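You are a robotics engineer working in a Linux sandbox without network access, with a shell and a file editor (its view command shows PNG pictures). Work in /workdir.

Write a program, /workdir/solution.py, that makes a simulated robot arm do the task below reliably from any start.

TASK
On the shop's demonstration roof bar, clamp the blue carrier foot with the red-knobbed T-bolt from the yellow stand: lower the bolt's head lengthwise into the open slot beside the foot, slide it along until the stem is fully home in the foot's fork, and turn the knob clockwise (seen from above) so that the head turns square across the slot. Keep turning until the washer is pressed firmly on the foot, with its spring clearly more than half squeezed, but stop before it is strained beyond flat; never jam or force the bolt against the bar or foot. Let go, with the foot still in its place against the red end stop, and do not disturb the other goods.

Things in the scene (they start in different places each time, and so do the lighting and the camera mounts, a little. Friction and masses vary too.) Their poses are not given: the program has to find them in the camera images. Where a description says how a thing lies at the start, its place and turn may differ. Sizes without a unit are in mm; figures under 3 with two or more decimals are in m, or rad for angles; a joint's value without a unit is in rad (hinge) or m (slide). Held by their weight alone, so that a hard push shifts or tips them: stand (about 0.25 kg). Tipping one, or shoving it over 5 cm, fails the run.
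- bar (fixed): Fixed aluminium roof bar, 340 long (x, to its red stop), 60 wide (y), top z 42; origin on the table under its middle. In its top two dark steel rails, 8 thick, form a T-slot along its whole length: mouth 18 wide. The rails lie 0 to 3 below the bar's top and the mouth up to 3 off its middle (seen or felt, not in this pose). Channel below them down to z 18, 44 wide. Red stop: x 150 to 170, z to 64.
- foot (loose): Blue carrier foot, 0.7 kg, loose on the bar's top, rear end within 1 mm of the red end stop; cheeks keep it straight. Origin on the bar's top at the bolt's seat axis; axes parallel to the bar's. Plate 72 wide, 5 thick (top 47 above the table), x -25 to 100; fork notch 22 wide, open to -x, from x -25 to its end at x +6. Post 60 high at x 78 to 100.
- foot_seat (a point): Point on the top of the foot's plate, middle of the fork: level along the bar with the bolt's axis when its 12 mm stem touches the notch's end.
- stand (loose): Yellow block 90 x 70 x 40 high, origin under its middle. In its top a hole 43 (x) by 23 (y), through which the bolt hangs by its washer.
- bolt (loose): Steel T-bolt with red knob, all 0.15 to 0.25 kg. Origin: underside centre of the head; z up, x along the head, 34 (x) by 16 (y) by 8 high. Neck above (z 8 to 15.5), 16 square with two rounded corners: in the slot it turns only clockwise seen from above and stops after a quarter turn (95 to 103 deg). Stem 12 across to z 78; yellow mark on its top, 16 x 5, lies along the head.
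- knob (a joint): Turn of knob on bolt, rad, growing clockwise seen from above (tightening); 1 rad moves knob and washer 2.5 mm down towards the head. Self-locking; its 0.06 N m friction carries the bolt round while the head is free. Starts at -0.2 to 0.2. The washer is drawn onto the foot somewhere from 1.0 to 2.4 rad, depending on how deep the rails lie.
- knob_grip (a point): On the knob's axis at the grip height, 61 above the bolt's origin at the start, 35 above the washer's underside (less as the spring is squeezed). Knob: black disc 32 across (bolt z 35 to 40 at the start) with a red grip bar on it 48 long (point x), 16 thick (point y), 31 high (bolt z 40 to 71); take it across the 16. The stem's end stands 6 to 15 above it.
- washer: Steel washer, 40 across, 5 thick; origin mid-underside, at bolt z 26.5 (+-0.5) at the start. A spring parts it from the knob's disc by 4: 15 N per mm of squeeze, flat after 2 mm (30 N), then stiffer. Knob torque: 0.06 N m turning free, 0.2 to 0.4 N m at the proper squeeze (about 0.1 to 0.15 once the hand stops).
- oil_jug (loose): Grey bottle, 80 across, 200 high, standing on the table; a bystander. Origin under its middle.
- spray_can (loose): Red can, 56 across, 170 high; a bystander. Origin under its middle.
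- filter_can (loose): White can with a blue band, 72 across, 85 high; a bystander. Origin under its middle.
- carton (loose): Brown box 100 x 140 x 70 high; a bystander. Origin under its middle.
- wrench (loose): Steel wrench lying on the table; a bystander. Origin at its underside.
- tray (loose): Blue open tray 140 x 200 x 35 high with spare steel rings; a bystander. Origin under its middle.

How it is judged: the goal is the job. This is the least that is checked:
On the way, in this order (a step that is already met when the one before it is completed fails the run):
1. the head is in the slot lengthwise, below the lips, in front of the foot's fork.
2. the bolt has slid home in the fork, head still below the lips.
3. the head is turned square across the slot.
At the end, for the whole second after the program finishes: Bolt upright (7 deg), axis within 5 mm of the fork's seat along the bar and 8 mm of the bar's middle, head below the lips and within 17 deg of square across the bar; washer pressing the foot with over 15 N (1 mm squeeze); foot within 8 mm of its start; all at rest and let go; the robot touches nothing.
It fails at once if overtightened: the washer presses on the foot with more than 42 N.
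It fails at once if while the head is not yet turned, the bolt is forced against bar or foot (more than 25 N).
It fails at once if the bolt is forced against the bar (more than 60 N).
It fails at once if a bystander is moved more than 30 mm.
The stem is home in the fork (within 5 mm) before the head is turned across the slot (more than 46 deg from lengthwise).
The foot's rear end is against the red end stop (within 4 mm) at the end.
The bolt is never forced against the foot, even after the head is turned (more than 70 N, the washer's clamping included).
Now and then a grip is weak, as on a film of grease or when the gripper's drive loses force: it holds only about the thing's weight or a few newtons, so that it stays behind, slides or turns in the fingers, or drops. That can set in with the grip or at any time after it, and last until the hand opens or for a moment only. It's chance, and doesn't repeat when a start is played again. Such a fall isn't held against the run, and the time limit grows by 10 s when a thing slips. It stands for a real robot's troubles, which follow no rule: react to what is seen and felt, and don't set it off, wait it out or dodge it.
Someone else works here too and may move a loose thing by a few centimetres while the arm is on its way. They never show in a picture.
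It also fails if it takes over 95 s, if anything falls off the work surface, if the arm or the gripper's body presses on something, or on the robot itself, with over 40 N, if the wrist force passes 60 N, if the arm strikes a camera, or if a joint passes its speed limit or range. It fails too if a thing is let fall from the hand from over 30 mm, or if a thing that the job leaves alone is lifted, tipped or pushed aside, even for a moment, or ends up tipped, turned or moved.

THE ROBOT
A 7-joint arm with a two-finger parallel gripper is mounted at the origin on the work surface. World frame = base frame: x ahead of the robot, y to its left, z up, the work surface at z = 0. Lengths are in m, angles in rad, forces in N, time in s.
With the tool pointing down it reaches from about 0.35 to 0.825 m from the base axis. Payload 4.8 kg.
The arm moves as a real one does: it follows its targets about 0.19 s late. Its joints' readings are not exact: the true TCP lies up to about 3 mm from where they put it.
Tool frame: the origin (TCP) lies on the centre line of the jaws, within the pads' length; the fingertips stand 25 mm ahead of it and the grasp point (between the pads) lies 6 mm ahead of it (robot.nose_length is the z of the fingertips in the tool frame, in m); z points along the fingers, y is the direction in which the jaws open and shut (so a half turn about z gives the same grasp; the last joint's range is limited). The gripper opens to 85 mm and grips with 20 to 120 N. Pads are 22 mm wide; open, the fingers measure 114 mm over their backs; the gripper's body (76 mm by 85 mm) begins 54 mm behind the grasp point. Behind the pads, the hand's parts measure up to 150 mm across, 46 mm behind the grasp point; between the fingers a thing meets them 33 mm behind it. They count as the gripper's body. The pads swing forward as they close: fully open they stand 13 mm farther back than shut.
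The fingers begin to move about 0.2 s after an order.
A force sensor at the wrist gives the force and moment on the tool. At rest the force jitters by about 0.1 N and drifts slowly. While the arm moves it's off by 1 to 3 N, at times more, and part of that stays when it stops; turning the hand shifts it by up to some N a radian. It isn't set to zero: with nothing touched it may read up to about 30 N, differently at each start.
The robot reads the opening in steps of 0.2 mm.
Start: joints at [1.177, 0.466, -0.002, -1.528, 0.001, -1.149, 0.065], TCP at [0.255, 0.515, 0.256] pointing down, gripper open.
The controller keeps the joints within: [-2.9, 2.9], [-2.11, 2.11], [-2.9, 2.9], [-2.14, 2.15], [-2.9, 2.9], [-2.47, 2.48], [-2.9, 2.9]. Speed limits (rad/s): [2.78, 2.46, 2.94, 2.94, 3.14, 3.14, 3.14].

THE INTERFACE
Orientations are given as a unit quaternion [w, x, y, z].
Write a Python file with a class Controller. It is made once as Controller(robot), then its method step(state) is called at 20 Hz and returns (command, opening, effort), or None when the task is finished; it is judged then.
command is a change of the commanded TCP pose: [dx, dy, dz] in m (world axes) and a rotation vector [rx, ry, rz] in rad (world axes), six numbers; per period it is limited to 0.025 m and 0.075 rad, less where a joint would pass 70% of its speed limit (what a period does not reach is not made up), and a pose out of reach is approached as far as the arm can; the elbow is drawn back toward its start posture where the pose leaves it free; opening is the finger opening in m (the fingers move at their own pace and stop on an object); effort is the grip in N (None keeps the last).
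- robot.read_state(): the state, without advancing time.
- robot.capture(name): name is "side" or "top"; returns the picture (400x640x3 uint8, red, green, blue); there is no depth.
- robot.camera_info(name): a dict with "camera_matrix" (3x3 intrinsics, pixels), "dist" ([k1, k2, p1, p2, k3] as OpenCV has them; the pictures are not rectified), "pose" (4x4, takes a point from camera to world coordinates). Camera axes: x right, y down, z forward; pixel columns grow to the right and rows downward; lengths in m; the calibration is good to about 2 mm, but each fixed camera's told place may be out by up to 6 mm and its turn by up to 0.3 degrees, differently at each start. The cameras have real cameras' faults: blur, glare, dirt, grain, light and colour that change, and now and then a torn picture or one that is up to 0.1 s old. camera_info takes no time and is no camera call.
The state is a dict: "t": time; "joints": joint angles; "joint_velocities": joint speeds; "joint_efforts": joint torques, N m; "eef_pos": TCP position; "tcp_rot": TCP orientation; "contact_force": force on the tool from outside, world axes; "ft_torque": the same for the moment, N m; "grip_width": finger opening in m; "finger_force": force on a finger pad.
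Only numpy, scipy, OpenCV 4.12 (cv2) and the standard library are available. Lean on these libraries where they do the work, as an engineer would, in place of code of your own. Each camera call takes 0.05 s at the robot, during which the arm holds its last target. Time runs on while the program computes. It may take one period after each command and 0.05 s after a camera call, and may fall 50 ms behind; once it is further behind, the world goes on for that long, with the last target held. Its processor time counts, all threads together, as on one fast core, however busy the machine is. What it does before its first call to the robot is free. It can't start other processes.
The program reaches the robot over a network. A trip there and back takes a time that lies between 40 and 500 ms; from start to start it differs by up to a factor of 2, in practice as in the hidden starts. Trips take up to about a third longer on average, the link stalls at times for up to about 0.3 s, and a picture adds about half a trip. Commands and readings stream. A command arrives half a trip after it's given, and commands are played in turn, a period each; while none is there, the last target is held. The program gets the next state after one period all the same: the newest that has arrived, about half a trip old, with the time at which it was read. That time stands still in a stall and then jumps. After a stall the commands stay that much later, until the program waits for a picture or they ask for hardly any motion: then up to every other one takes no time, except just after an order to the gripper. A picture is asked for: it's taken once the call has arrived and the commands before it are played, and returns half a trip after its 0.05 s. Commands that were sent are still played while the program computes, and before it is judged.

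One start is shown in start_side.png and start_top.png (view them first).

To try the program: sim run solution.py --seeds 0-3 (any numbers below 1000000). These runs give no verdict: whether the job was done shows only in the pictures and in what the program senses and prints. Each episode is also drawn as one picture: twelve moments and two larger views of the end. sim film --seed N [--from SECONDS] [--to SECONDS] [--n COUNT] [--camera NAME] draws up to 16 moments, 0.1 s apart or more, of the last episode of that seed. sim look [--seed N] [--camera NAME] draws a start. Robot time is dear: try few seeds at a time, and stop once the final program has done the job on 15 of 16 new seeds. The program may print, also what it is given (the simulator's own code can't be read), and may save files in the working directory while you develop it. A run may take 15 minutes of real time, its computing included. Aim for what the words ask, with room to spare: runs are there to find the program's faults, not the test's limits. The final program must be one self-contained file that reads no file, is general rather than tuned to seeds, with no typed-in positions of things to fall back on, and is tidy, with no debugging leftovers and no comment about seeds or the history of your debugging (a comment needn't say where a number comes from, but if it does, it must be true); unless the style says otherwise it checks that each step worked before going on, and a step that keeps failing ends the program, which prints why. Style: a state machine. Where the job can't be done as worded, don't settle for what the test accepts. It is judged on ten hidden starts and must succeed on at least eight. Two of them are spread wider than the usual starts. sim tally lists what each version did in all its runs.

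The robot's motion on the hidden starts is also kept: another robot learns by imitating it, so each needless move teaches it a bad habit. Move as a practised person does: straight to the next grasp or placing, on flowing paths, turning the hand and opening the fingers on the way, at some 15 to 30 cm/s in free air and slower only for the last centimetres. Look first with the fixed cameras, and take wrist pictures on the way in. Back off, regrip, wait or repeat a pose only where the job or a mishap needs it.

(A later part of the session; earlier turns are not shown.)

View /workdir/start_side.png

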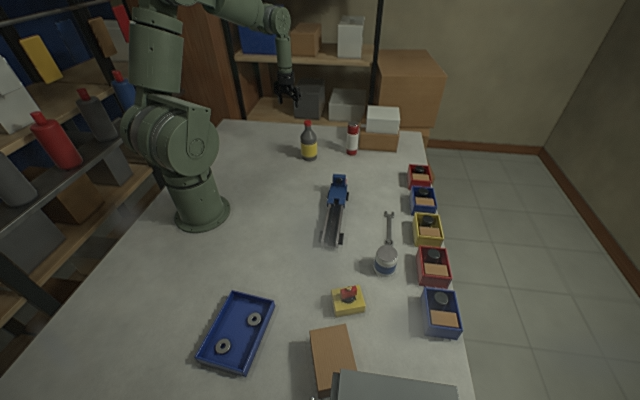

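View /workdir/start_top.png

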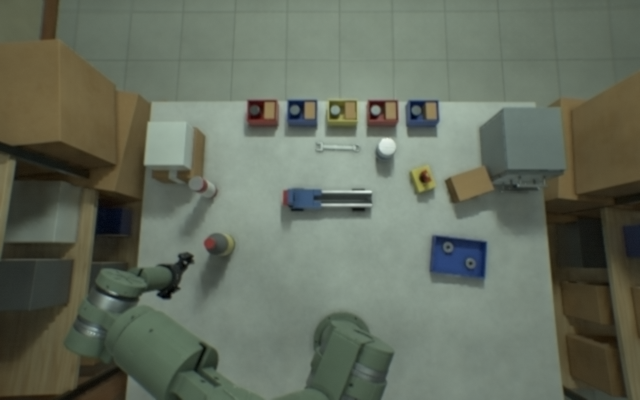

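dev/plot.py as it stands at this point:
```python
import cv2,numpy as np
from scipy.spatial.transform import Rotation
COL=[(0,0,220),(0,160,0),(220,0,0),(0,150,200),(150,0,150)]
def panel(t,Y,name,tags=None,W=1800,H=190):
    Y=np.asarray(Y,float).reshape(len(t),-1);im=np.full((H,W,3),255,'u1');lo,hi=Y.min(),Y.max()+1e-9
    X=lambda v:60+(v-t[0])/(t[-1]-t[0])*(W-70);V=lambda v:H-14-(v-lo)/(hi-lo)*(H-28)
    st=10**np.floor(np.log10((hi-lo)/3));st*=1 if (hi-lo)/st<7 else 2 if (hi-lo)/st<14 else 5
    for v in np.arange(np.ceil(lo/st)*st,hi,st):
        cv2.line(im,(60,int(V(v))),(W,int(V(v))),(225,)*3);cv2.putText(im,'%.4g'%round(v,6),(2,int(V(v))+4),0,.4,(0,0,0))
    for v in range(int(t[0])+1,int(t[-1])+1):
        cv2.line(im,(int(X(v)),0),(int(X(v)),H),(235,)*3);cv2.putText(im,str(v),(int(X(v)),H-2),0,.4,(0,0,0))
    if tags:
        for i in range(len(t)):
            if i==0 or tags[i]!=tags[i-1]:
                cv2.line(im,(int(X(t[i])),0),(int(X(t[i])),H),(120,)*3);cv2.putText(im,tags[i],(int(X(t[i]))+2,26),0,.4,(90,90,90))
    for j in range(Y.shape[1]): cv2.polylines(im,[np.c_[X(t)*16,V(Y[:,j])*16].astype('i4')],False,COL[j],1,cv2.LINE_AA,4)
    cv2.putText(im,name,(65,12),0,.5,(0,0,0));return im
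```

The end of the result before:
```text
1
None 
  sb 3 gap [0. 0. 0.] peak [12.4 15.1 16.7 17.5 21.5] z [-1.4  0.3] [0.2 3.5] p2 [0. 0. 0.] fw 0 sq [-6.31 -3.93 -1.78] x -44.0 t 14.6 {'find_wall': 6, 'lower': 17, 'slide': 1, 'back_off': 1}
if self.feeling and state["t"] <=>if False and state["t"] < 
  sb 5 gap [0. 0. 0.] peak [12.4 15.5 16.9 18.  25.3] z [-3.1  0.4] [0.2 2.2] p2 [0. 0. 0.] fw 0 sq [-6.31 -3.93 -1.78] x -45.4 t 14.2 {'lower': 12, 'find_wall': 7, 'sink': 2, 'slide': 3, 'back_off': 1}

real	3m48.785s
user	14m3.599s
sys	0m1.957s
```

```bash
cd /workdir; export OMP_NUM_THREADS=1; cat > dev/pl6.py <<'E'
import sys,pickle,glob;sys.path.insert(0,'dev')
from plot import *
out=[]
for fn in sorted(glob.glob('dev/d/r*.pkl'))[-int(sys.argv[1]):]:
    A=pickle.load(open(fn,'rb'))['log'];i=[k for k,l in enumerate(A) if l['tag']=='touch_rail'][0];j=[k for k,l in enumerate(A) if l['tag']=='sink'][0]
    L=A[i+17:j];g=lambda k:np.array([l[k] for l in L]);t=g('t');tags=list(g('tag'))
    out.append(panel(t,np.c_[g('b')[:,2].clip(0,.046)*1e3,g('bc')[:,2].clip(0,.046)*1e3,38+g('f')[:,2].clip(0)/3],fn[-10:]+' %.0f'%g('f')[:,2].max(),tags,W=600,H=200))
out+=[out[0]*0]*(-len(out)%3)
cv2.imwrite('/tmp/z.png',np.vstack([np.hstack(out[i:i+3]) for i in range(0,len(out),3)]))
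E
python3 dev/pl6.py 21
```

View /tmp/z.png

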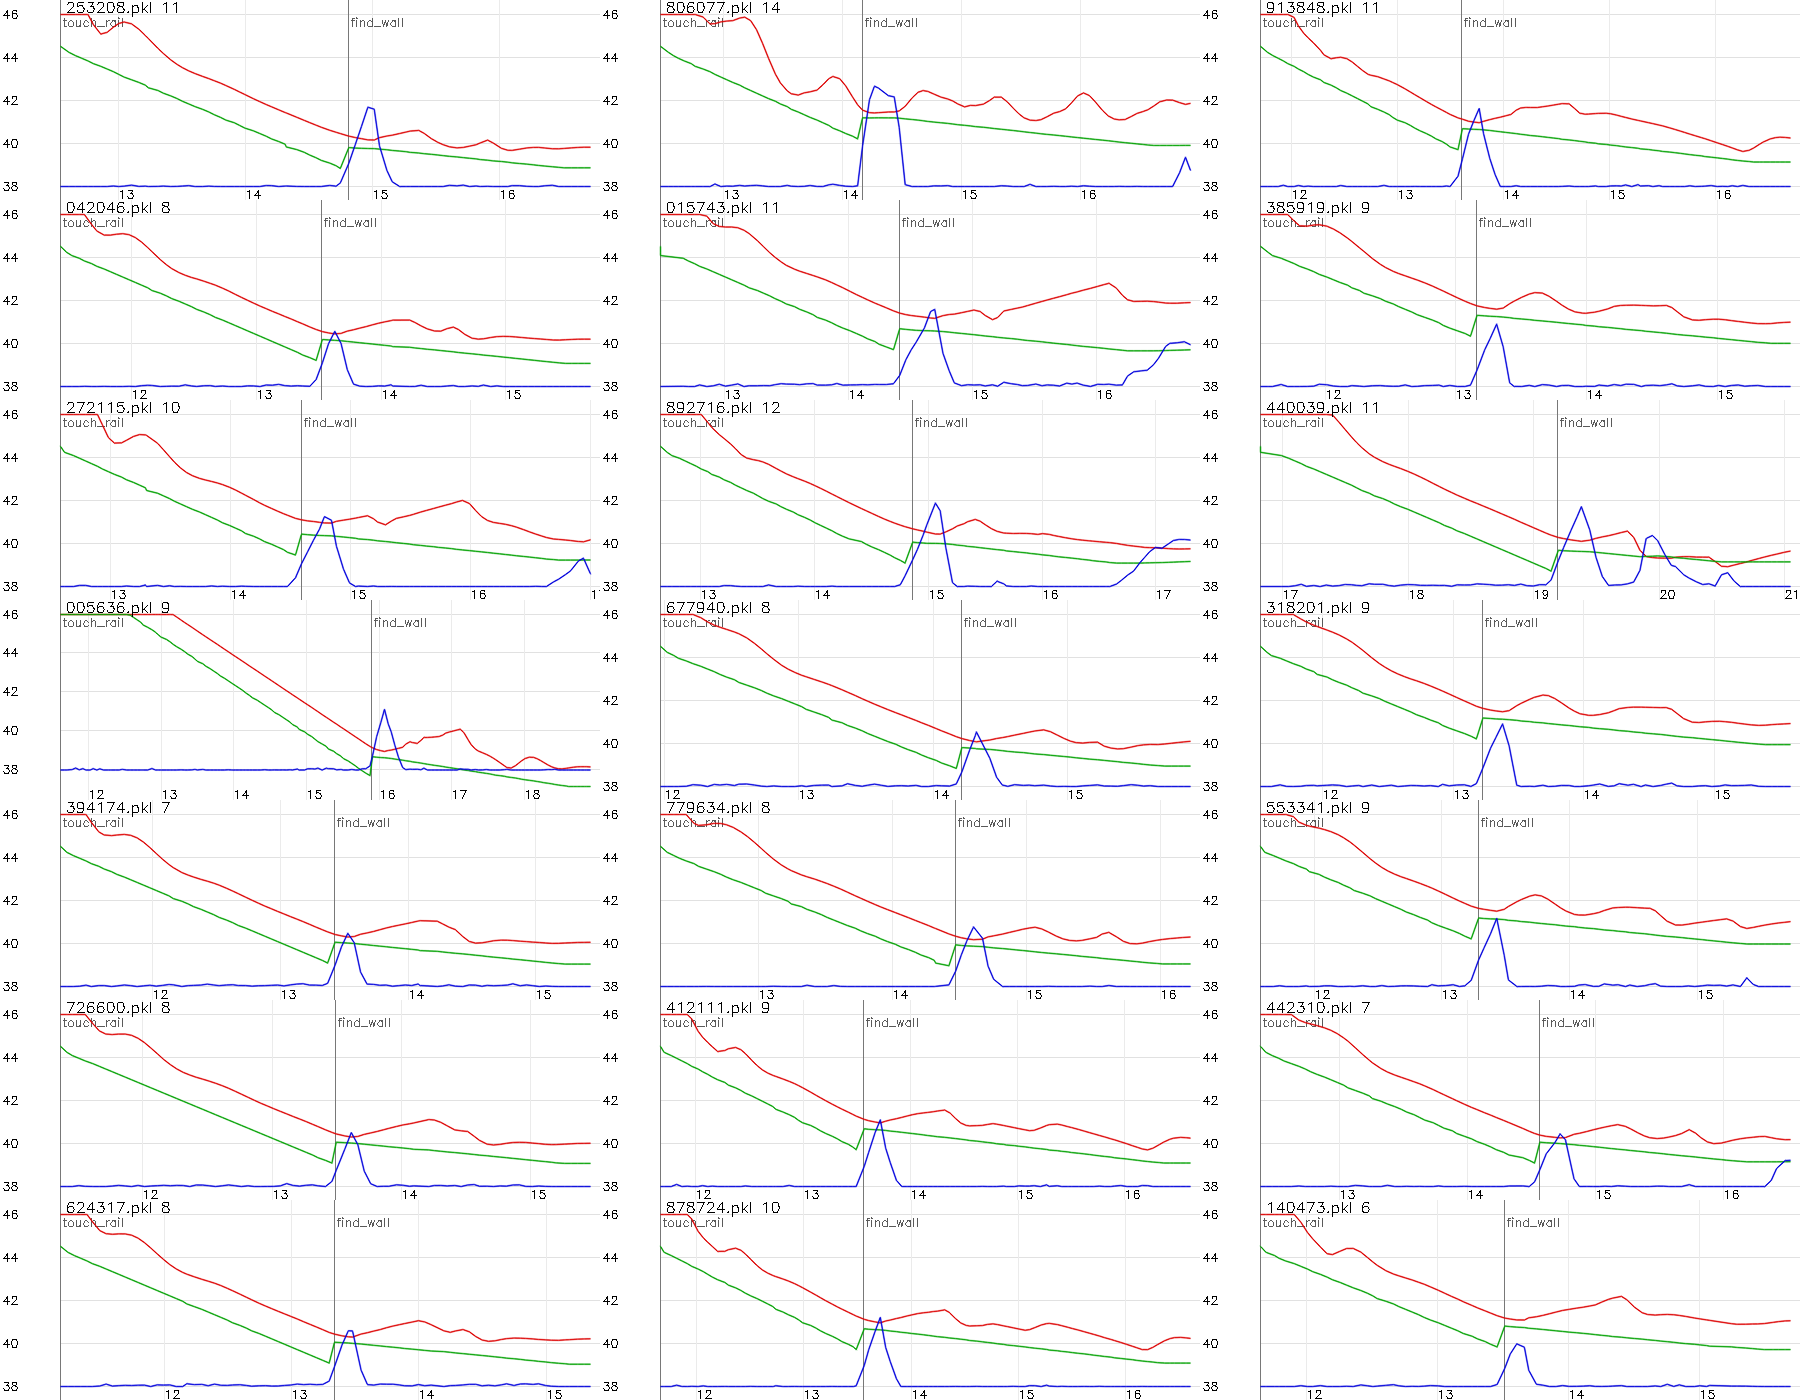

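```bash
cd /workdir; cat dev/body.py; sed -n 1,120p dev/head.py
```

```bash
cd /workdir; cat dev/wrap.py; ls pics | tail; sim tally | tail -30
```

```text
# ---------------------------------------------------------------- motion and touch

class Servo:
    """Turns target poses into commands, and takes up the joints' friction whenever one has to reverse.

    A reversing joint sticks until its drive has wound up against the friction, which at creeping speed leaves the
    tool millimetres off its path. The command is offset by that wind-up. In free air the drives' own integrators take
    the offset over; in contact they stand still, and it is kept.
    """
    AXES = np.array([[0, 0, 1], [0, 1, 0], [0, 0, 1], [0, -1, 0], [0, 0, 1], [0, -1, 0], [0, 0, 1.0]])
    LINKS = np.array([[0, 0, 0], [0, 0.1096, 0.4634], [0, 0, 0], [0, -0.0832, 0.4012], [0, 0, 0],
                      [0, -0.0638, 0.3406], [0, 0, 0]])
    WEIGHTS = np.array([[0, 0, 0], [0, 0, 104.3], [0, -8.94, 0], [-1.55, 0, 28.9], [0, -1.37, 0], [0, 0, 3.86],
                        [0, 0, 0]])
    FRICTION = np.array([21.2, 32.7, 13.8, 22.4, 7.55, 5.7, 0.7])
    STIFFNESS = np.array([4700, 8000, 4000, 3850, 1560, 1400, 250])
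    ELBOW_PULL = np.array([0, 0.5, 0.5, 0.5, 0.5, 0.5, 0])
    TAKEOVER = 0.18

    def __init__(self, state):
        self.home = np.array(state["joints"])
        self.target = self.command = tool_frame(state)
        self.way, self.owed, self.quiet, self.rate = np.zeros((4, 7))
        self.sent = [np.zeros(7)] * 3
        self.touching = False

    def statics(self, joints):
        """Jacobian at the TCP, and the torques that carry the arm's weight."""
        turns = Rotation.from_rotvec(self.AXES * joints[:, None]).as_matrix()
        rots = np.array(list(accumulate(turns, np.matmul)))
        axes, links, weights = (np.einsum("nij,nj->ni", rots, v) for v in (self.AXES, self.LINKS, self.WEIGHTS))
        reach, weights = (np.cumsum(v[::-1], 0)[::-1] for v in (links, weights))
        return np.vstack([np.cross(axes, reach).T, axes.T]), (np.cross(UP, axes) * weights).sum(1)

    def follow(self, target, state, load, touching):
        joints, speed = np.array(state["joints"]), np.array(state["joint_velocities"])
        jac, weight = self.statics(joints)
        inverse = np.linalg.pinv(jac)

        # Which way each joint leans on its friction: as felt, unless a reversal is still on its way to the arm.
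        felt = np.clip((state["joint_efforts"] - weight + jac.T @ load) / self.FRICTION, -1, 1)
        felt = np.where(np.abs(speed) > 0.005, np.sign(speed), felt)
        self.way = np.where((self.quiet > 0.6) & (np.abs(felt - self.way) > 0.35), felt, self.way)

        elbow = (np.eye(7) - inverse @ jac) @ (self.ELBOW_PULL * (self.home - joints))
        asked = inverse @ twist(self.target, target) / DT + elbow
        self.rate += 0.27 * (asked - self.rate)
        asked += 0.1 * (self.rate - asked)
        change = np.where(np.abs(asked) > 0.001, np.sign(asked) - self.way, 0)
        self.quiet = np.where(np.abs(change) > 0.2, 0, self.quiet + DT)
        self.way += change

        if touching != self.touching:
            self.owed += (1 if touching else -1) * self.TAKEOVER * sum(self.sent)
            if not touching:
                self.owed[self.owed * self.sent[-1] < 0] = 0
        self.touching = touching
        self.owed += change - (0 if touching else self.TAKEOVER * self.sent[-1])
        self.owed = np.clip(self.owed, self.way - 1, self.way + 1)
        self.sent = self.sent[1:] + [self.owed.copy()]

        command = twist(self.command, moved(target, jac @ (0.8 * self.owed * self.FRICTION / self.STIFFNESS)))
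        command /= max(1, np.linalg.norm(command[:3]) / 0.024, np.linalg.norm(command[3:]) / 0.074)
        self.target, self.command = target, moved(self.command, command)
        return command


class Clamp:
    """Tells from the knob's torque at which angle of the hand the washer lands on the foot.

    The torque is fitted as the sensor's drift with the hand's yaw, a step where the head stops, the side force
    on a knob held off centre, and a ramp from the landing on; every landing angle is weighed by how well it fits.
    """
    LANDINGS = np.arange(1.4, 5.0, 0.02)
    NOISE = 0.012
    EXPECTED = np.array([0, 0, 0, 0.06, 0, 0, 0.34])
    SPREAD = np.array([5, 0.5, 0.5, 0.015, 0.002, 0.002, 0.09])

    def __init__(self, foreseen):
        self.foreseen = self.landing = foreseen
        self.slope, self.seen = self.EXPECTED[-1], False
        self.rows = []

    def add(self, yaw, torque, angle=0.0, force=(0, 0, 0), flipped=False):
        """Takes one reading in the tool's axes: of the turning hand, or without an angle of the open one."""
        if abs(angle - QUARTER + 0.08) < 0.3:       # the head may or may not have stopped yet
            return
        stopped = angle > QUARTER
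        self.rows.append([angle, torque - PITCH * force[2] * stopped, 1, np.cos(yaw), np.sin(yaw), stopped,
                          force[1] * (not flipped), force[1] * flipped])
        if stopped:
            self.estimate(np.array(self.rows, float))

    def forget_landing(self):
        self.rows = [row for row in self.rows if row[0] < self.landing - 0.1]
        self.landing, self.seen = self.foreseen, False

    def estimate(self, rows):
        angle, torque, terms = rows[:, 0], rows[:, 1], rows[:, 2:]
        ramps = (angle - self.LANDINGS[:, None]).clip(0)
        terms = np.dstack([np.broadcast_to(terms, (len(ramps), *terms.shape)), ramps]) / self.NOISE
        misfit = torque / self.NOISE - terms @ self.EXPECTED
        gradient = (terms * misfit[..., None]).sum(1)
        normal = terms.transpose(0, 2, 1) @ terms + np.diag(self.SPREAD ** -2)
        correction = np.linalg.solve(normal, gradient[..., None])[..., 0]
        cost = (misfit ** 2).sum(1) - (gradient * correction).sum(1)
        cost += 8 * np.log1p(((self.LANDINGS - self.foreseen) / 0.3) ** 2 / 8)
        weight = np.exp((cost.min() - cost) / 2)
        self.landing = np.average(self.LANDINGS, weights=weight)
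        self.slope = max(self.EXPECTED[-1] + np.average(correction[:, -1], weights=weight), 0.05)
        self.seen = cost[self.LANDINGS >= angle[-1]].min(initial=np.inf) - cost.min() > 25

    def torque(self, angle):
        return 0.06 + self.slope * (angle - self.landing)

    def goal(self, delay=0.0):
        """Angle at which the spring is properly squeezed, which takes at least 0.2 N m."""
        return self.landing + max(SQUEEZE + delay, 0.14 / self.slope * self.seen)


# ---------------------------------------------------------------- the job

class Setback(Exception):
    """A step did not work; `remedy` is the state that puts it right, or None if there is none."""

    def __init__(self, reason, remedy):
        super().__init__(reason)
        self.remedy = remedy


class Controller:
    """State machine. A state is a generator that sets the target once a period and returns the next state.

    survey > approach > aim > grasp > carry > check > touch_rail > find_wall > sink > lower > slide > tighten > leave,
    with regrip (and lift) where the wrist runs out of turn or the knob slips. After other setbacks: search, retake,
    withdraw, back_off and turn_back.
    """
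    CARRYING = ("carry", "check", "touch_rail", "find_wall", "sink", "lower", "slide", "withdraw")

    def __init__(self, robot):
        self.robot = robot
        self.side = Camera(robot.camera_info("side"), 0.5)
        self.top = Camera(robot.camera_info("top"), 1.1)
        self.state = self.servo = None
        self.track, self.wrenches = [], []
        self.setbacks = Counter()
        self.opening, self.effort = 85 * MM, FIRM
        self.shift = np.zeros(3)        # where the side camera last saw the hand, less where the arm reported it
        self.knob_shift = np.zeros(3)   # the same as seen at the stand, used for every grip on the knob
        self.bias = np.zeros(3)         # the target less the reported place, at rest, in the bar's axes
        self.aside = 0.0                # where across the bar the head's low edge is set down
        self.middle = None              # the mouth's middle across the bar, once it has been felt
        self.play = 3.5 * MM            # the bolt's room in height, from washer on the foot to head at the lips
        self.feeling = False            # the force sensor is zeroed and the bolt may be in contact
        self.locked = False             # the hand holds a bolt that is wedged in the slot
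        self.hardest = 0.0              # greatest contact force on the way into the fork
        self.enter("survey")

    def enter(self, name):
        self.name, self.periods = name, 0
        self.action = getattr(self, name)()

    def step(self, state):
        if self.feeling and state["t"] <= self.state["t"]:      # the link has stalled: don't push on blindly
            return np.zeros(6), self.opening, self.effort
        self.sense(state)
        if self.servo is None:
            self.servo, self.target, self.zero = Servo(state), self.tool, self.wrenches[-1]
        self.touching = self.locked or self.feeling and np.linalg.norm(self.wrench[:3]) > 1.2
        if not self.advance():
            return None
        force, moment = self.wrench[:3], self.wrench[3:]
        if self.feeling and self.name in self.CARRYING:
            self.hardest = max(self.hardest, np.linalg.norm(force))
        load = np.r_[force, moment - np.cross((LEVER - HOLD) * self.tool[:3, 2], force)]
        return self.servo.follow(self.target, self.state, load, self.touching), self.opening, self.effort

    def advance(self):
        """Runs the machine for one period; False once it has ended."""
        while True:
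            try:
                self.periods += 1
                if self.name in self.CARRYING and self.state["grip_width"] < 13 * MM:
                    raise Setback("the knob has slipped out of the fingers", "search")
                if self.periods * DT > 25:
                    raise Setback("it does not come to an end", None)
                next(self.action)
                return True
            except StopIteration as done:
                following = done.value
            except Setback as setback:
                self.setbacks[str(setback)] += 1
                following = setback.remedy if self.setbacks[str(setback)] <= TRIES else None
                print(f"{self.name}: {setback}; " + (f"going on with {following}" if following else "giving up"))
            if following is None:
                return False
            self.enter(following)

    # Senses

    def sense(self, state):
        self.state, self.tool = state, tool_frame(state)
        self.track = self.track[-2:] + [self.tool[:3, 3]]
        self.wrenches = self.wrenches[-5:] + [np.r_[state["contact_force"], state["ft_torque"]]]

    def start_feeling(self):
        self.zero, self.feeling = np.mean(self.wrenches, 0), True

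    @property
    def wrench(self):
        return self.wrenches[-1] - self.zero

    @property
    def force(self):
        """Contact force in the bar's axes."""
        return self.wrench[:3] @ self.bar[:3, :3]

    @property
    def bar(self):
        """The bar's pose in the arm's own readings."""
        return frame(-self.shift) @ self.bar_seen

    @property
    def gripping(self):
        return 13 * MM < self.state["grip_width"] < 17.5 * MM and self.state["finger_force"] > GENTLE / 2

    def bolt_at(self, tool):
        """Place of the head's underside, in the bar's frame, for a pose of the tool."""
        return (np.linalg.inv(self.bar) @ tool @ self.held)[:3, 3]

    def look(self):
        """Lets the arm come to rest and returns a picture from the side camera."""
        for i in range(20):
            if i > 5 and np.linalg.norm(self.tool[:3, 3] - self.track[0]) < 0.8 * MM:
                break
            yield
        image = self.robot.capture("side")
        self.sense(self.robot.read_state())
        return image

    def find_hand(self, image, held=None, slid=()):
        model = hand_model(self.side, self.tool, self.state["grip_width"], held)
        guess = [*self.shift[:2], *slid]
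        return Fit(self.side, image, model, guess, [MM] * len(guess), backdrop=self.backdrop)

    # Moves

    def wait(self, seconds):
        for _ in range(round(seconds / DT)):
            yield

    def glide(self, goal, via=(), speed=0.28, turn=None, turning=(0, 1)):
        """Smooth move along a spline; the hand turns, by `turn` about the vertical, over the share `turning` of it."""
        self.feeling = False
        start = self.target
        points = np.array([start[:3, 3], *via, goal[:3, 3]])
        degree = min(3, len(points) - 1)
        knots = np.r_[[0] * degree, np.linspace(0, 1, len(points) - degree + 1), [1] * degree]
        path = BSpline(knots, points, degree)(np.linspace(0, 1, 200))
        arc = np.r_[0, np.cumsum(np.linalg.norm(np.diff(path, axis=0), axis=1) + 1e-9)]
        spin = wrap(yaw_of(goal) - yaw_of(start)) if turn is None else turn
        lean = Rotation.from_matrix((start.T @ frame(yaw=-spin) @ goal)[:3, :3]).as_rotvec()
        ramp = min(0.7, np.sqrt(arc[-1] / 0.3) + 0.1)
        to_turn = (np.hypot(spin, np.linalg.norm(lean)) / 1.4 + 0.5) / np.ptp(turning)
        periods = int(np.ceil(max(arc[-1] / speed + ramp, 2 * ramp, to_turn) / DT))
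        first, last = (round(periods * share) for share in turning)
        shares = np.r_[np.zeros(first), progress(last - first, max(0.5, ramp)), np.ones(periods - last)]
        for s, share in zip(arc[-1] * progress(periods, ramp), shares):
            rot = (frame(yaw=spin * share) @ start)[:3, :3] @ Rotation.from_rotvec(lean * share).as_matrix()
            self.target = frame([np.interp(s, arc, axis) for axis in path.T], rot=rot)
            yield

    def nudge(self, shift, turn=(0, 0, 0), pivot=(0, 0, 0)):
        """Moves the target by a shift and a turn, both in the bar's axes, about a point of the bolt."""
        centre = apply(self.target @ self.held, pivot)
        axes = self.bar[:3, :3]
        rot = Rotation.from_rotvec(axes @ turn).as_matrix()
        self.target = frame(centre - rot @ centre + axes @ shift, rot=rot) @ self.target

    def inch(self, shift, periods):
        for i in range(periods):
            self.nudge(np.multiply(shift, ease_step(i, periods)))
            yield

    def close(self, effort, remedy):
        self.opening, self.effort = 0.0, effort
        for _ in range(40):
            yield from self.wait(DT)
            if self.gripping and self.state["finger_force"] > 0.8 * effort:
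                return
        raise Setback("the fingers have no firm hold on the knob", remedy)

    def pick(self, goal, turn, rest, effort):
        """Comes down on the knob of a bolt whose head rests at a known height, and grips it."""
        above = goal[:3, 3] + 0.75 * (self.target[2, 3] - goal[2, 3]) * UP
        yield from self.glide(goal, [above], 0.12, turn, (0, 0.7))
        yield from self.wait(0.1)
        yield from self.close(effort, "search")
        along = (goal[:3, 3] - self.tool[:3, 3]) @ self.tool[:3, 0]
< truncated lines 300-478 >
...way in the fingers", "search")
            wary = np.interp(self.level - here[2], [0.5 * MM, 1.3 * MM], [8, 2])
            gain, top = (1.5, wary) if along < SEAT - 35 * MM else (4, 45)
            speed = min(speed + gain * MM, top * MM, 5 * MM + 3 * max(SEAT - 4 * MM - along, 0))
            rise = 0.6 * deadband(self.level - here[2], 0.4 * MM) + 0.15 * MM * max(self.force[2] - 3, 0)
            self.nudge(DT * np.array([speed, self.give_way(), rise]))
            yield
        here = self.bolt_at(self.tool)
        if here[0] < SEAT - 9 * MM:
            raise Setback("the bolt is stopped short of the seat", "back_off")
        self.home = here[0] - 0.3 * MM
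        self.nudge((self.home + self.bias[0] - self.bolt_at(self.target)[0], 0, 0))
        while (height := self.bolt_at(self.tool)[2]) > self.lips - 0.3 * MM:
            self.nudge((0, DT * self.give_way(), DT * (self.level - height)))
            yield
        self.start_turn()
        return "tighten"

    # States: clamping

    def start_turn(self):
        self.clamp = Clamp(QUARTER + self.play / PITCH)
        self.turned, self.flipped, self.lifted = 0.0, False, False
        self.felt = []

    def knob_torque(self):
        return -self.wrench[3:] @ self.tool[:3, 2]

    def delay(self):
        """Turn that is still needed to draw the head up to the lips when the washer lands.

        The hand's height tells it, unless the knob has slid in the fingers; then the hand has felt no pull, or the
        landing comes too early for the depth at which the rails were felt.
        """
        if self.lifted or not self.clamp.seen:
            return 0.0
        angle, height, pull = np.transpose(self.felt)
        pull = pull - np.interp(QUARTER - 0.2, angle, pull)
        if pull[angle > QUARTER].max() < 5.5 or self.clamp.landing < self.clamp.foreseen - 0.45:
            return np.inf
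        head = height - pull / PULL_STIFFNESS + PITCH * (angle - QUARTER).clip(0)
        return max(self.lips - np.interp(self.clamp.landing, angle, head) - 0.2 * MM, 0) / PITCH

    def turn_behind(self):
        """How far the hand lags the turn it was told to make."""
        return wrap(yaw_of(self.tool) - yaw_of(self.target))

    def room(self):
        return WRIST_LIMIT - self.state["joints"][6] - self.turn_behind()

    def tighten(self):
        """Turns the knob until the spring is squeezed."""
        self.feeling = True
        speed, due = 0.0, self.turned + 0.1
        while True:
            if not self.gripping:
                raise Setback("the grip on the knob gives way", "regrip")
            angle, here, pull = self.turned - self.turn_behind(), self.bolt_at(self.tool), -self.force[2]
            side = np.cross(self.wrench[3:] @ self.bar[:3, :3], -UP)[:2] / LEVER
            if 0.2 < angle < 1.3 and pull > 6 + 0.5 * np.linalg.norm(side):
                raise Setback("the head does not turn under the lips", "turn_back")
            if angle > due:
                due, force = angle + 0.015, self.wrench[:3] @ self.tool[:3, :3]
                self.clamp.add(yaw_of(self.tool), self.knob_torque(), angle, force, self.flipped)
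                self.felt.append((angle, here[2], pull))
            if angle > self.clamp.LANDINGS[-1] and not self.clamp.seen:
                raise Setback("the washer does not come down on the foot", None)
            if self.delay() > 0.3:
                self.clamp.forget_landing()
                raise Setback("the washer has landed before the head is up at the lips", "regrip")

            left, room = self.clamp.goal(self.delay()) - self.turned, self.room()
            brake = max(min(left if self.clamp.seen else max(left, 0.01), room), 0)
            speed = min(speed + DT, 0.75, np.sqrt(8 * brake), brake / DT)
            # Sideways the hand gives way, but keeps the stem leaning lightly on the fork's end.
            shift = 0.25 * MM * deadband(side + (3, 0), 1.5) + (0.8 * max(self.home - MM - here[0], 0), 0)
            self.nudge(DT * np.r_[shift, self.rise(speed, here[2], pull)], (0, 0, -speed * DT))
            self.turned += speed * DT
            self.locked = self.lifted or self.turned > QUARTER + 0.1
            self.touching = self.locked or np.linalg.norm(self.force) > 1.2 + angle

            # The fingers answer later than the arm, so they are told to open as the turn runs out.
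            if brake < 0.04 and self.clamp.seen and left < 0.12:
                return "leave"
            if room < 0.04:
                return "regrip"
            yield

    def rise(self, speed, height, pull):
        """Upward speed of the turning hand.

        While the head turns it is kept just under the lips. Once stopped, its neck wedges in the mouth: the hand then
        holds its height until the thread has drawn the head up against that friction, and goes down with the knob.
        """
        if not self.locked:
            wanted = np.interp(self.turned, [0.4, 0.9], [self.level, self.lips - GAP])
            return 1.3 * (wanted - height) - 0.15 * MM * deadband(pull, 3)
        drawn = 1 if self.lifted else np.clip(((self.turned - QUARTER) * PITCH - GAP - 0.5 * MM) / MM, 0, 1)
        wanted = 16 if self.turned < min(self.clamp.landing, QUARTER + 1.5) else 4
        return -PITCH * speed * max(drawn + np.clip((pull - wanted) / 15, -0.3, 0.5), 0)

    def release(self, opening):
        self.opening = opening
        for _ in range(30):
            yield from self.wait(DT)
            if self.state["grip_width"] > 20 * MM and self.state["finger_force"] < 1:
                self.feeling = self.locked = False
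                return
        raise Setback("the fingers do not open", None)

    def regrip(self):
        """Takes the knob afresh, half a turn back if the wrist is running out of turn."""
        rewind = self.room() < np.clip(self.clamp.goal() - self.turned, 0.3, 1.0)
        yield from self.release(70 * MM if rewind else 30 * MM)
        if rewind:
            self.held, self.flipped = frame(yaw=np.pi) @ self.held, not self.flipped
        for _ in self.glide(self.target @ frame(yaw=np.pi), turn=np.pi) if rewind else self.wait(0.4):
            self.clamp.add(yaw_of(self.tool), self.knob_torque())
            yield
        yield from self.close(GENTLE, "regrip")
        return "tighten" if self.clamp.seen else "lift"

    def lift(self):
        """Lifts a bolt that was let go unclamped back up to the lips, or nearly so if its head has yet to turn."""
        self.feeling = True
        start = self.bolt_at(self.tool)[2]
        if self.turned < 1.5:
            self.set_level(start + self.play)
            yield from self.inch((self.level - start) * UP, 12)
            yield from self.wait(0.4)
            return "tighten"
        while max(wrench[2] for wrench in self.wrenches[-4:]) - self.zero[2] > -8:
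            if self.bolt_at(self.tool)[2] > start + self.play + 4 * MM:
                raise Setback("the head is not felt against the lips", "regrip")
            self.nudge(1.5 * MM * DT * UP)
            yield
        self.lifted = self.locked = True
        return "tighten"

    def leave(self):
        """Lets go and rises clear of the knob."""
        yield from self.release(40 * MM)
        yield from self.glide(frame(70 * MM * UP) @ self.target)
        print(f"Clamped. The bolt went home with at most {self.hardest:.0f} N. The washer landed after "
              f"{self.clamp.landing:.2f} rad (foreseen {self.clamp.foreseen:.2f}), and the turn ended after "
              f"{self.turned:.2f} rad at {self.clamp.torque(self.turned):.2f} N m.")
        return None

    # States: after a setback

    def search(self):
        """Lets go, rises clear and looks for the bolt in the slot and in the stand."""
        yield from self.release(OPEN)
        place = np.r_[self.target[:2, 3], max(self.target[2, 3], LOOK + 10 * MM)]
        yield from self.glide(frame(place, yaw_of(self.target)) @ FLIP, turning=(0.3, 1))
        image = yield from self.look()
        found = find_in_slot(self.side, image, self.bar_seen, self.knob)
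        if found is not None:
            along, across, _ = apply(np.linalg.inv(self.bar), found - self.knob_shift)
            self.found = along, across if self.middle is None else self.middle
            return "retake"
        plan = Plan(self.side, image)
        stand = find_stand([plan], image, self.stand)
        if stand is None or plan.mean("red", stand[None, :3], patch((-14, 0, 14), (0,), 72))[0] < 0.2:
            raise Setback("the bolt stands neither in the slot nor in the stand", "search")
        self.stand = stand
        return "grasp" if np.linalg.norm(place[:2] - stand[:2]) < 0.1 else "approach"

    def retake(self):
        """Grips the bolt where it stands in the slot and lifts it until its washer clears the foot."""
        rest = rest_height(self.found[0])
        rest += PITCH * self.knob * (rest - FLOOR) / (LANDED - FLOOR)
        place = apply(self.bar, (*self.found, rest + HOLD))
        yaw, turn = self.grip_yaw(place, yaw_of(self.bar) - self.knob, -1.3)
        self.zero = self.wrenches[-1] - np.r_[WEIGHT * UP, 0, 0, 0]
        yield from self.pick(frame(place, yaw) @ FLIP, turn, rest, GENTLE)
        self.set_level(LANDED + PITCH * self.knob + self.play)
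        self.feeling = True
        yield from self.inch((0, 0, self.level + self.bias[2] - self.bolt_at(self.target)[2]), 12)
        self.effort = FIRM
        yield from self.wait(0.6)
        return "slide"

    def withdraw(self):
        """Lifts the head out, to try again a little nearer to the first rail."""
        self.aside = -6 * MM if self.aside == 0 else 0.0
        yield from self.glide(self.entry_pose(HOVER), [self.target[:3, 3] + 25 * MM * UP], 0.06, turning=(0.5, 1))
        return "check"

    def back_off(self):
        """The bolt hangs too low or askew to go on: takes it off what it has met, so that it can be gripped anew."""
        self.nudge((self.bolt_at(self.tool)[0] - 4 * MM - self.bolt_at(self.target)[0], 0, 0))
        yield from self.wait(0.3)
        return "search"

    def turn_back(self):
        """The head is too high to turn: undoes the turn and goes a little lower."""
        for i in range(20):
            self.nudge((0, 0, 0), (0, 0, self.turned * ease_step(i, 20)))
            yield
        yield from self.inch((0, 0, -1.2 * MM), 10)
        self.level -= 1.2 * MM
        self.lips -= 1.2 * MM
        self.start_turn()
        return "tighten"
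"""Clamps the carrier foot to the roof bar with the T-bolt from the stand.

The side and top cameras find the stand and the bar. The slot's mouth is narrower than they can resolve, so it is
felt: the tilted head is set on one rail, drawn across to the other and stood up between them. The bolt then slides
home, and the knob is turned a fixed angle past the point where its torque shows that the washer has landed.

Units are m, rad, N and s; the shapes of the models are in mm.
"""
from collections import Counter
from functools import lru_cache
from itertools import accumulate

import cv2
import numpy as np
from scipy.interpolate import BSpline
from scipy.spatial.transform import Rotation

cv2.setNumThreads(1)

MM = 1e-3
DT = 0.05
UP = np.array([0.0, 0.0, 1.0])

SEAT = 50 * MM              # along the bar, from its middle to the fork's seat
ENTRY = SEAT - 48 * MM      # where the bolt goes in, its washer clear of the foot
HANG = 13.5 * MM            # height of the head's underside in the stand,
FLOOR = 18 * MM             # on the channel's floor,
LANDED = 20.5 * MM          # and with the washer on the foot and the knob at zero
HOLD = 68.5 * MM            # from the head's underside up to the TCP
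PITCH = 2.5 * MM            # the thread's travel per radian
GAP = 1.1 * MM              # left between head and lips while the head turns
QUARTER = 1.73              # turn after which the neck stops the head
SQUEEZE = 0.73              # turn from the washer's landing to a spring about three quarters flat
WEIGHT = 2.0                # of the bolt

FIRM = 80                   # grip for carrying and sliding
GENTLE = 40                 # grip on a bolt that stands in the slot, which closing pads push down
SIDE_STIFFNESS = 8e3        # of the grip, at the head
PULL_STIFFNESS = 70e3
LEVER = 0.215               # from the force sensor down to the neck
OPEN = 60 * MM
LOOK = 150 * MM             # height of the TCP for a picture of the knob
HOVER = 66 * MM             # height of the head for a picture over the bar
TILT = 0.2                  # lean of the bolt while it feels for the slot
CREEP = 2.5 * MM            # its speed as it does so
TOUCH_EXCESS = 0.85 * MM    # the tilted head feels the rail this much higher than the upright one finds it
FOLDED = 0.49               # nearer to the base than this, the elbow has little room left
WRIST_LIMIT = 2.78
TRIES = 3                   # how often the same setback is put right


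# ---------------------------------------------------------------- geometry

def frame(xyz=(0, 0, 0), yaw=0.0, rot=None):
    """Homogeneous transform from a position and a yaw or a rotation matrix."""
    c, s = np.cos(yaw), np.sin(yaw)
    t = np.eye(4)
    t[:3, :3] = [[c, -s, 0], [s, c, 0], [0, 0, 1]] if rot is None else rot
    t[:3, 3] = xyz
    return t


FLIP = frame(rot=np.diag([1.0, -1.0, -1.0]))


def apply(t, points):
    return np.asarray(points) @ t[:3, :3].T + t[:3, 3]


def twist(a, b):
    """Shift and rotation vector (world axes) that take pose a to pose b."""
    return np.r_[b[:3, 3] - a[:3, 3], Rotation.from_matrix(b[:3, :3] @ a[:3, :3].T).as_rotvec()]


def moved(pose, by):
    return frame(pose[:3, 3] + by[:3], rot=Rotation.from_rotvec(by[3:]).as_matrix() @ pose[:3, :3])


def tool_frame(state):
    return frame(state["eef_pos"], rot=Rotation.from_quat(state["tcp_rot"], scalar_first=True).as_matrix())


def yaw_of(t):
    return np.arctan2(t[1, 0], t[0, 0])


def wrap(angle):
    return (angle + np.pi) % (2 * np.pi) - np.pi


def ease(u):
    u = np.clip(u, 0, 1)
    return u ** 3 * (10 - 15 * u + 6 * u * u)


def ease_step(i, count):
    """Share of an eased move that falls in the i-th of `count` periods."""
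    return ease((i + 1) / count) - ease(i / count)


def progress(periods, ramp):
    """Share of a move that is done after each period; it speeds up and slows down over `ramp` seconds."""
    t = (np.arange(periods) + 0.5) * DT
    done = np.cumsum(ease(t / ramp) * ease(t[::-1] / ramp))
    return done / done[-1]


def deadband(value, width):
    return value - np.clip(value, -width, width)


# ---------------------------------------------------------------- models of the things and of the hand

class Solid:
    """Convex prism between two matching outlines, painted in one material."""

    def __init__(self, material, low, high):
        n = len(low)
        self.material = material
        self.points = np.vstack([low, high]) * MM
```

```text


import pickle as _pk, time as _tm, traceback as _tb
class _Rob:
    def __init__(s,r,c): s.r=r; s.c=c
    def __getattr__(s,k): return getattr(s.r,k)
    def capture(s,n):
        im=s.r.capture(n); s.c._pics.append((n,im,s.r.read_state(),s.c.name)); return im
_C=Controller
class Controller(_C):
    def __init__(s,r):
        s._pics=[];s._log=[];s._id=_tm.time_ns();s._info={c:r.camera_info(c) for c in('side','top')}
        super().__init__(_Rob(r,s))
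    def _save(s):
        c=getattr(s,'clamp',0);s.dbg={k:getattr(s,k) for k in('shift','bias','touch','middle','lips','play','level','home','knob','found') if getattr(s,k,None) is not None}
        if c:s.dbg['onset']=np.array([c.landing,c.foreseen,c.slope,min(s.delay(),9)])
        _pk.dump(dict(info=s._info,log=s._log,pics=s._pics,dbg=s.dbg,bar=getattr(s,'bar_seen',None),rows=getattr(c,'rows',0)),open('dev/d/r%d.pkl'%s._id,'wb'))
    def fault(s,out): return out
    def step(s,st):
        try: out=s.fault(super().step(st))
        except Exception: _tb.print_exc(); out=None
        if out is None and s.name=='leave': s.robot.capture('side')
        if not s._log: print('id r%d'%s._id)
        e=dict(st,command=s.servo.command.copy(),tag=s.name,target=s.target.copy(),open=s.opening)
        if hasattr(s,'held'): e.update(b=s.bolt_at(s.tool),bc=s.bolt_at(s.target),f=s.force,m=s.wrench[3:])
        if out is not None: s._log.append(e)
        if out is None or len(s._log)%20==0: s._save()
        if out is None:
            np.set_printoptions(precision=1,suppress=True,linewidth=200)
            L=s._log;print(' '.join('%s@%.1f'%(l['tag'],l['t']) for i,l in enumerate(L) if i==0 or l['tag']!=L[i-1]['tag']))
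            print(*['%s=%s'%(k,(np.array(v)*1e3).round(1)) for k,v in s.dbg.items()])
            pk={}
            for l in L:
                if 'f' in l and l['tag'] not in('carry','check','grasp'):pk[l['tag']]=max(pk.get(l['tag'],0),round(np.linalg.norm(l['f'])))
            print(pk)
        return out
film_58_100.png
film_59_101.png
film_60_103.png
film_61_100.png
film_62_101.png
film_66_200.png
film_66_201.png
film_66_202.png
film_66_203.png
film_67_200.png
versions 1-14: 52 runs
version 15, dev/fault.py: 1 runs, on seeds 103; peak wrist force 28 N, highest fall 1 mm, largest shift of a thing to be left alone 2 mm
version 16, dev/fault.py: 1 runs, on seeds 104; peak wrist force 15 N, highest fall 2 mm, largest shift of a thing to be left alone 1 mm
version 17, dev/fault.py: 1 runs, on seeds 100; peak wrist force 14 N, highest fall 0 mm, largest shift of a thing to be left alone 1 mm
version 18, dev/fault.py: 1 runs, on seeds 103; peak wrist force 34 N, highest fall 1 mm, largest shift of a thing to be left alone 2 mm
version 19, dev/fault.py: 1 runs, on seeds 104; peak wrist force 24 N, highest fall 2 mm, largest shift of a thing to be left alone 1 mm
version 20, dev/fault.py: 1 runs, on seeds 100; peak wrist force 23 N, highest fall 0 mm, largest shift of a thing to be left alone 1 mm
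version 21, dev/fault.py: 1 runs, on seeds 101; peak wrist force 19 N, highest fall 0 mm, largest shift of a thing to be left alone 2 mm
version 22, dev/fault.py: 1 runs, on seeds 103; peak wrist force 40 N, highest fall 1 mm, largest shift of a thing to be left alone 2 mm
version 23, dev/fault.py: 1 runs, on seeds 100; peak wrist force 12 N, highest fall 0 mm, largest shift of a thing to be left alone 1 mm
version 24, dev/fault.py: 1 runs, on seeds 101; peak wrist force 23 N, highest fall 0 mm, largest shift of a thing to be left alone 2 mm
version 25, solution.py as it stands: 4 runs, on seeds 200-203; peak wrist force 24 N, highest fall 0 mm, largest shift of a thing to be left alone 1 mm
version 26, dev/run.py: 1 runs, on seeds 200; peak wrist force 18 N, highest fall 0 mm, largest shift of a thing to be left alone 1 mm
```

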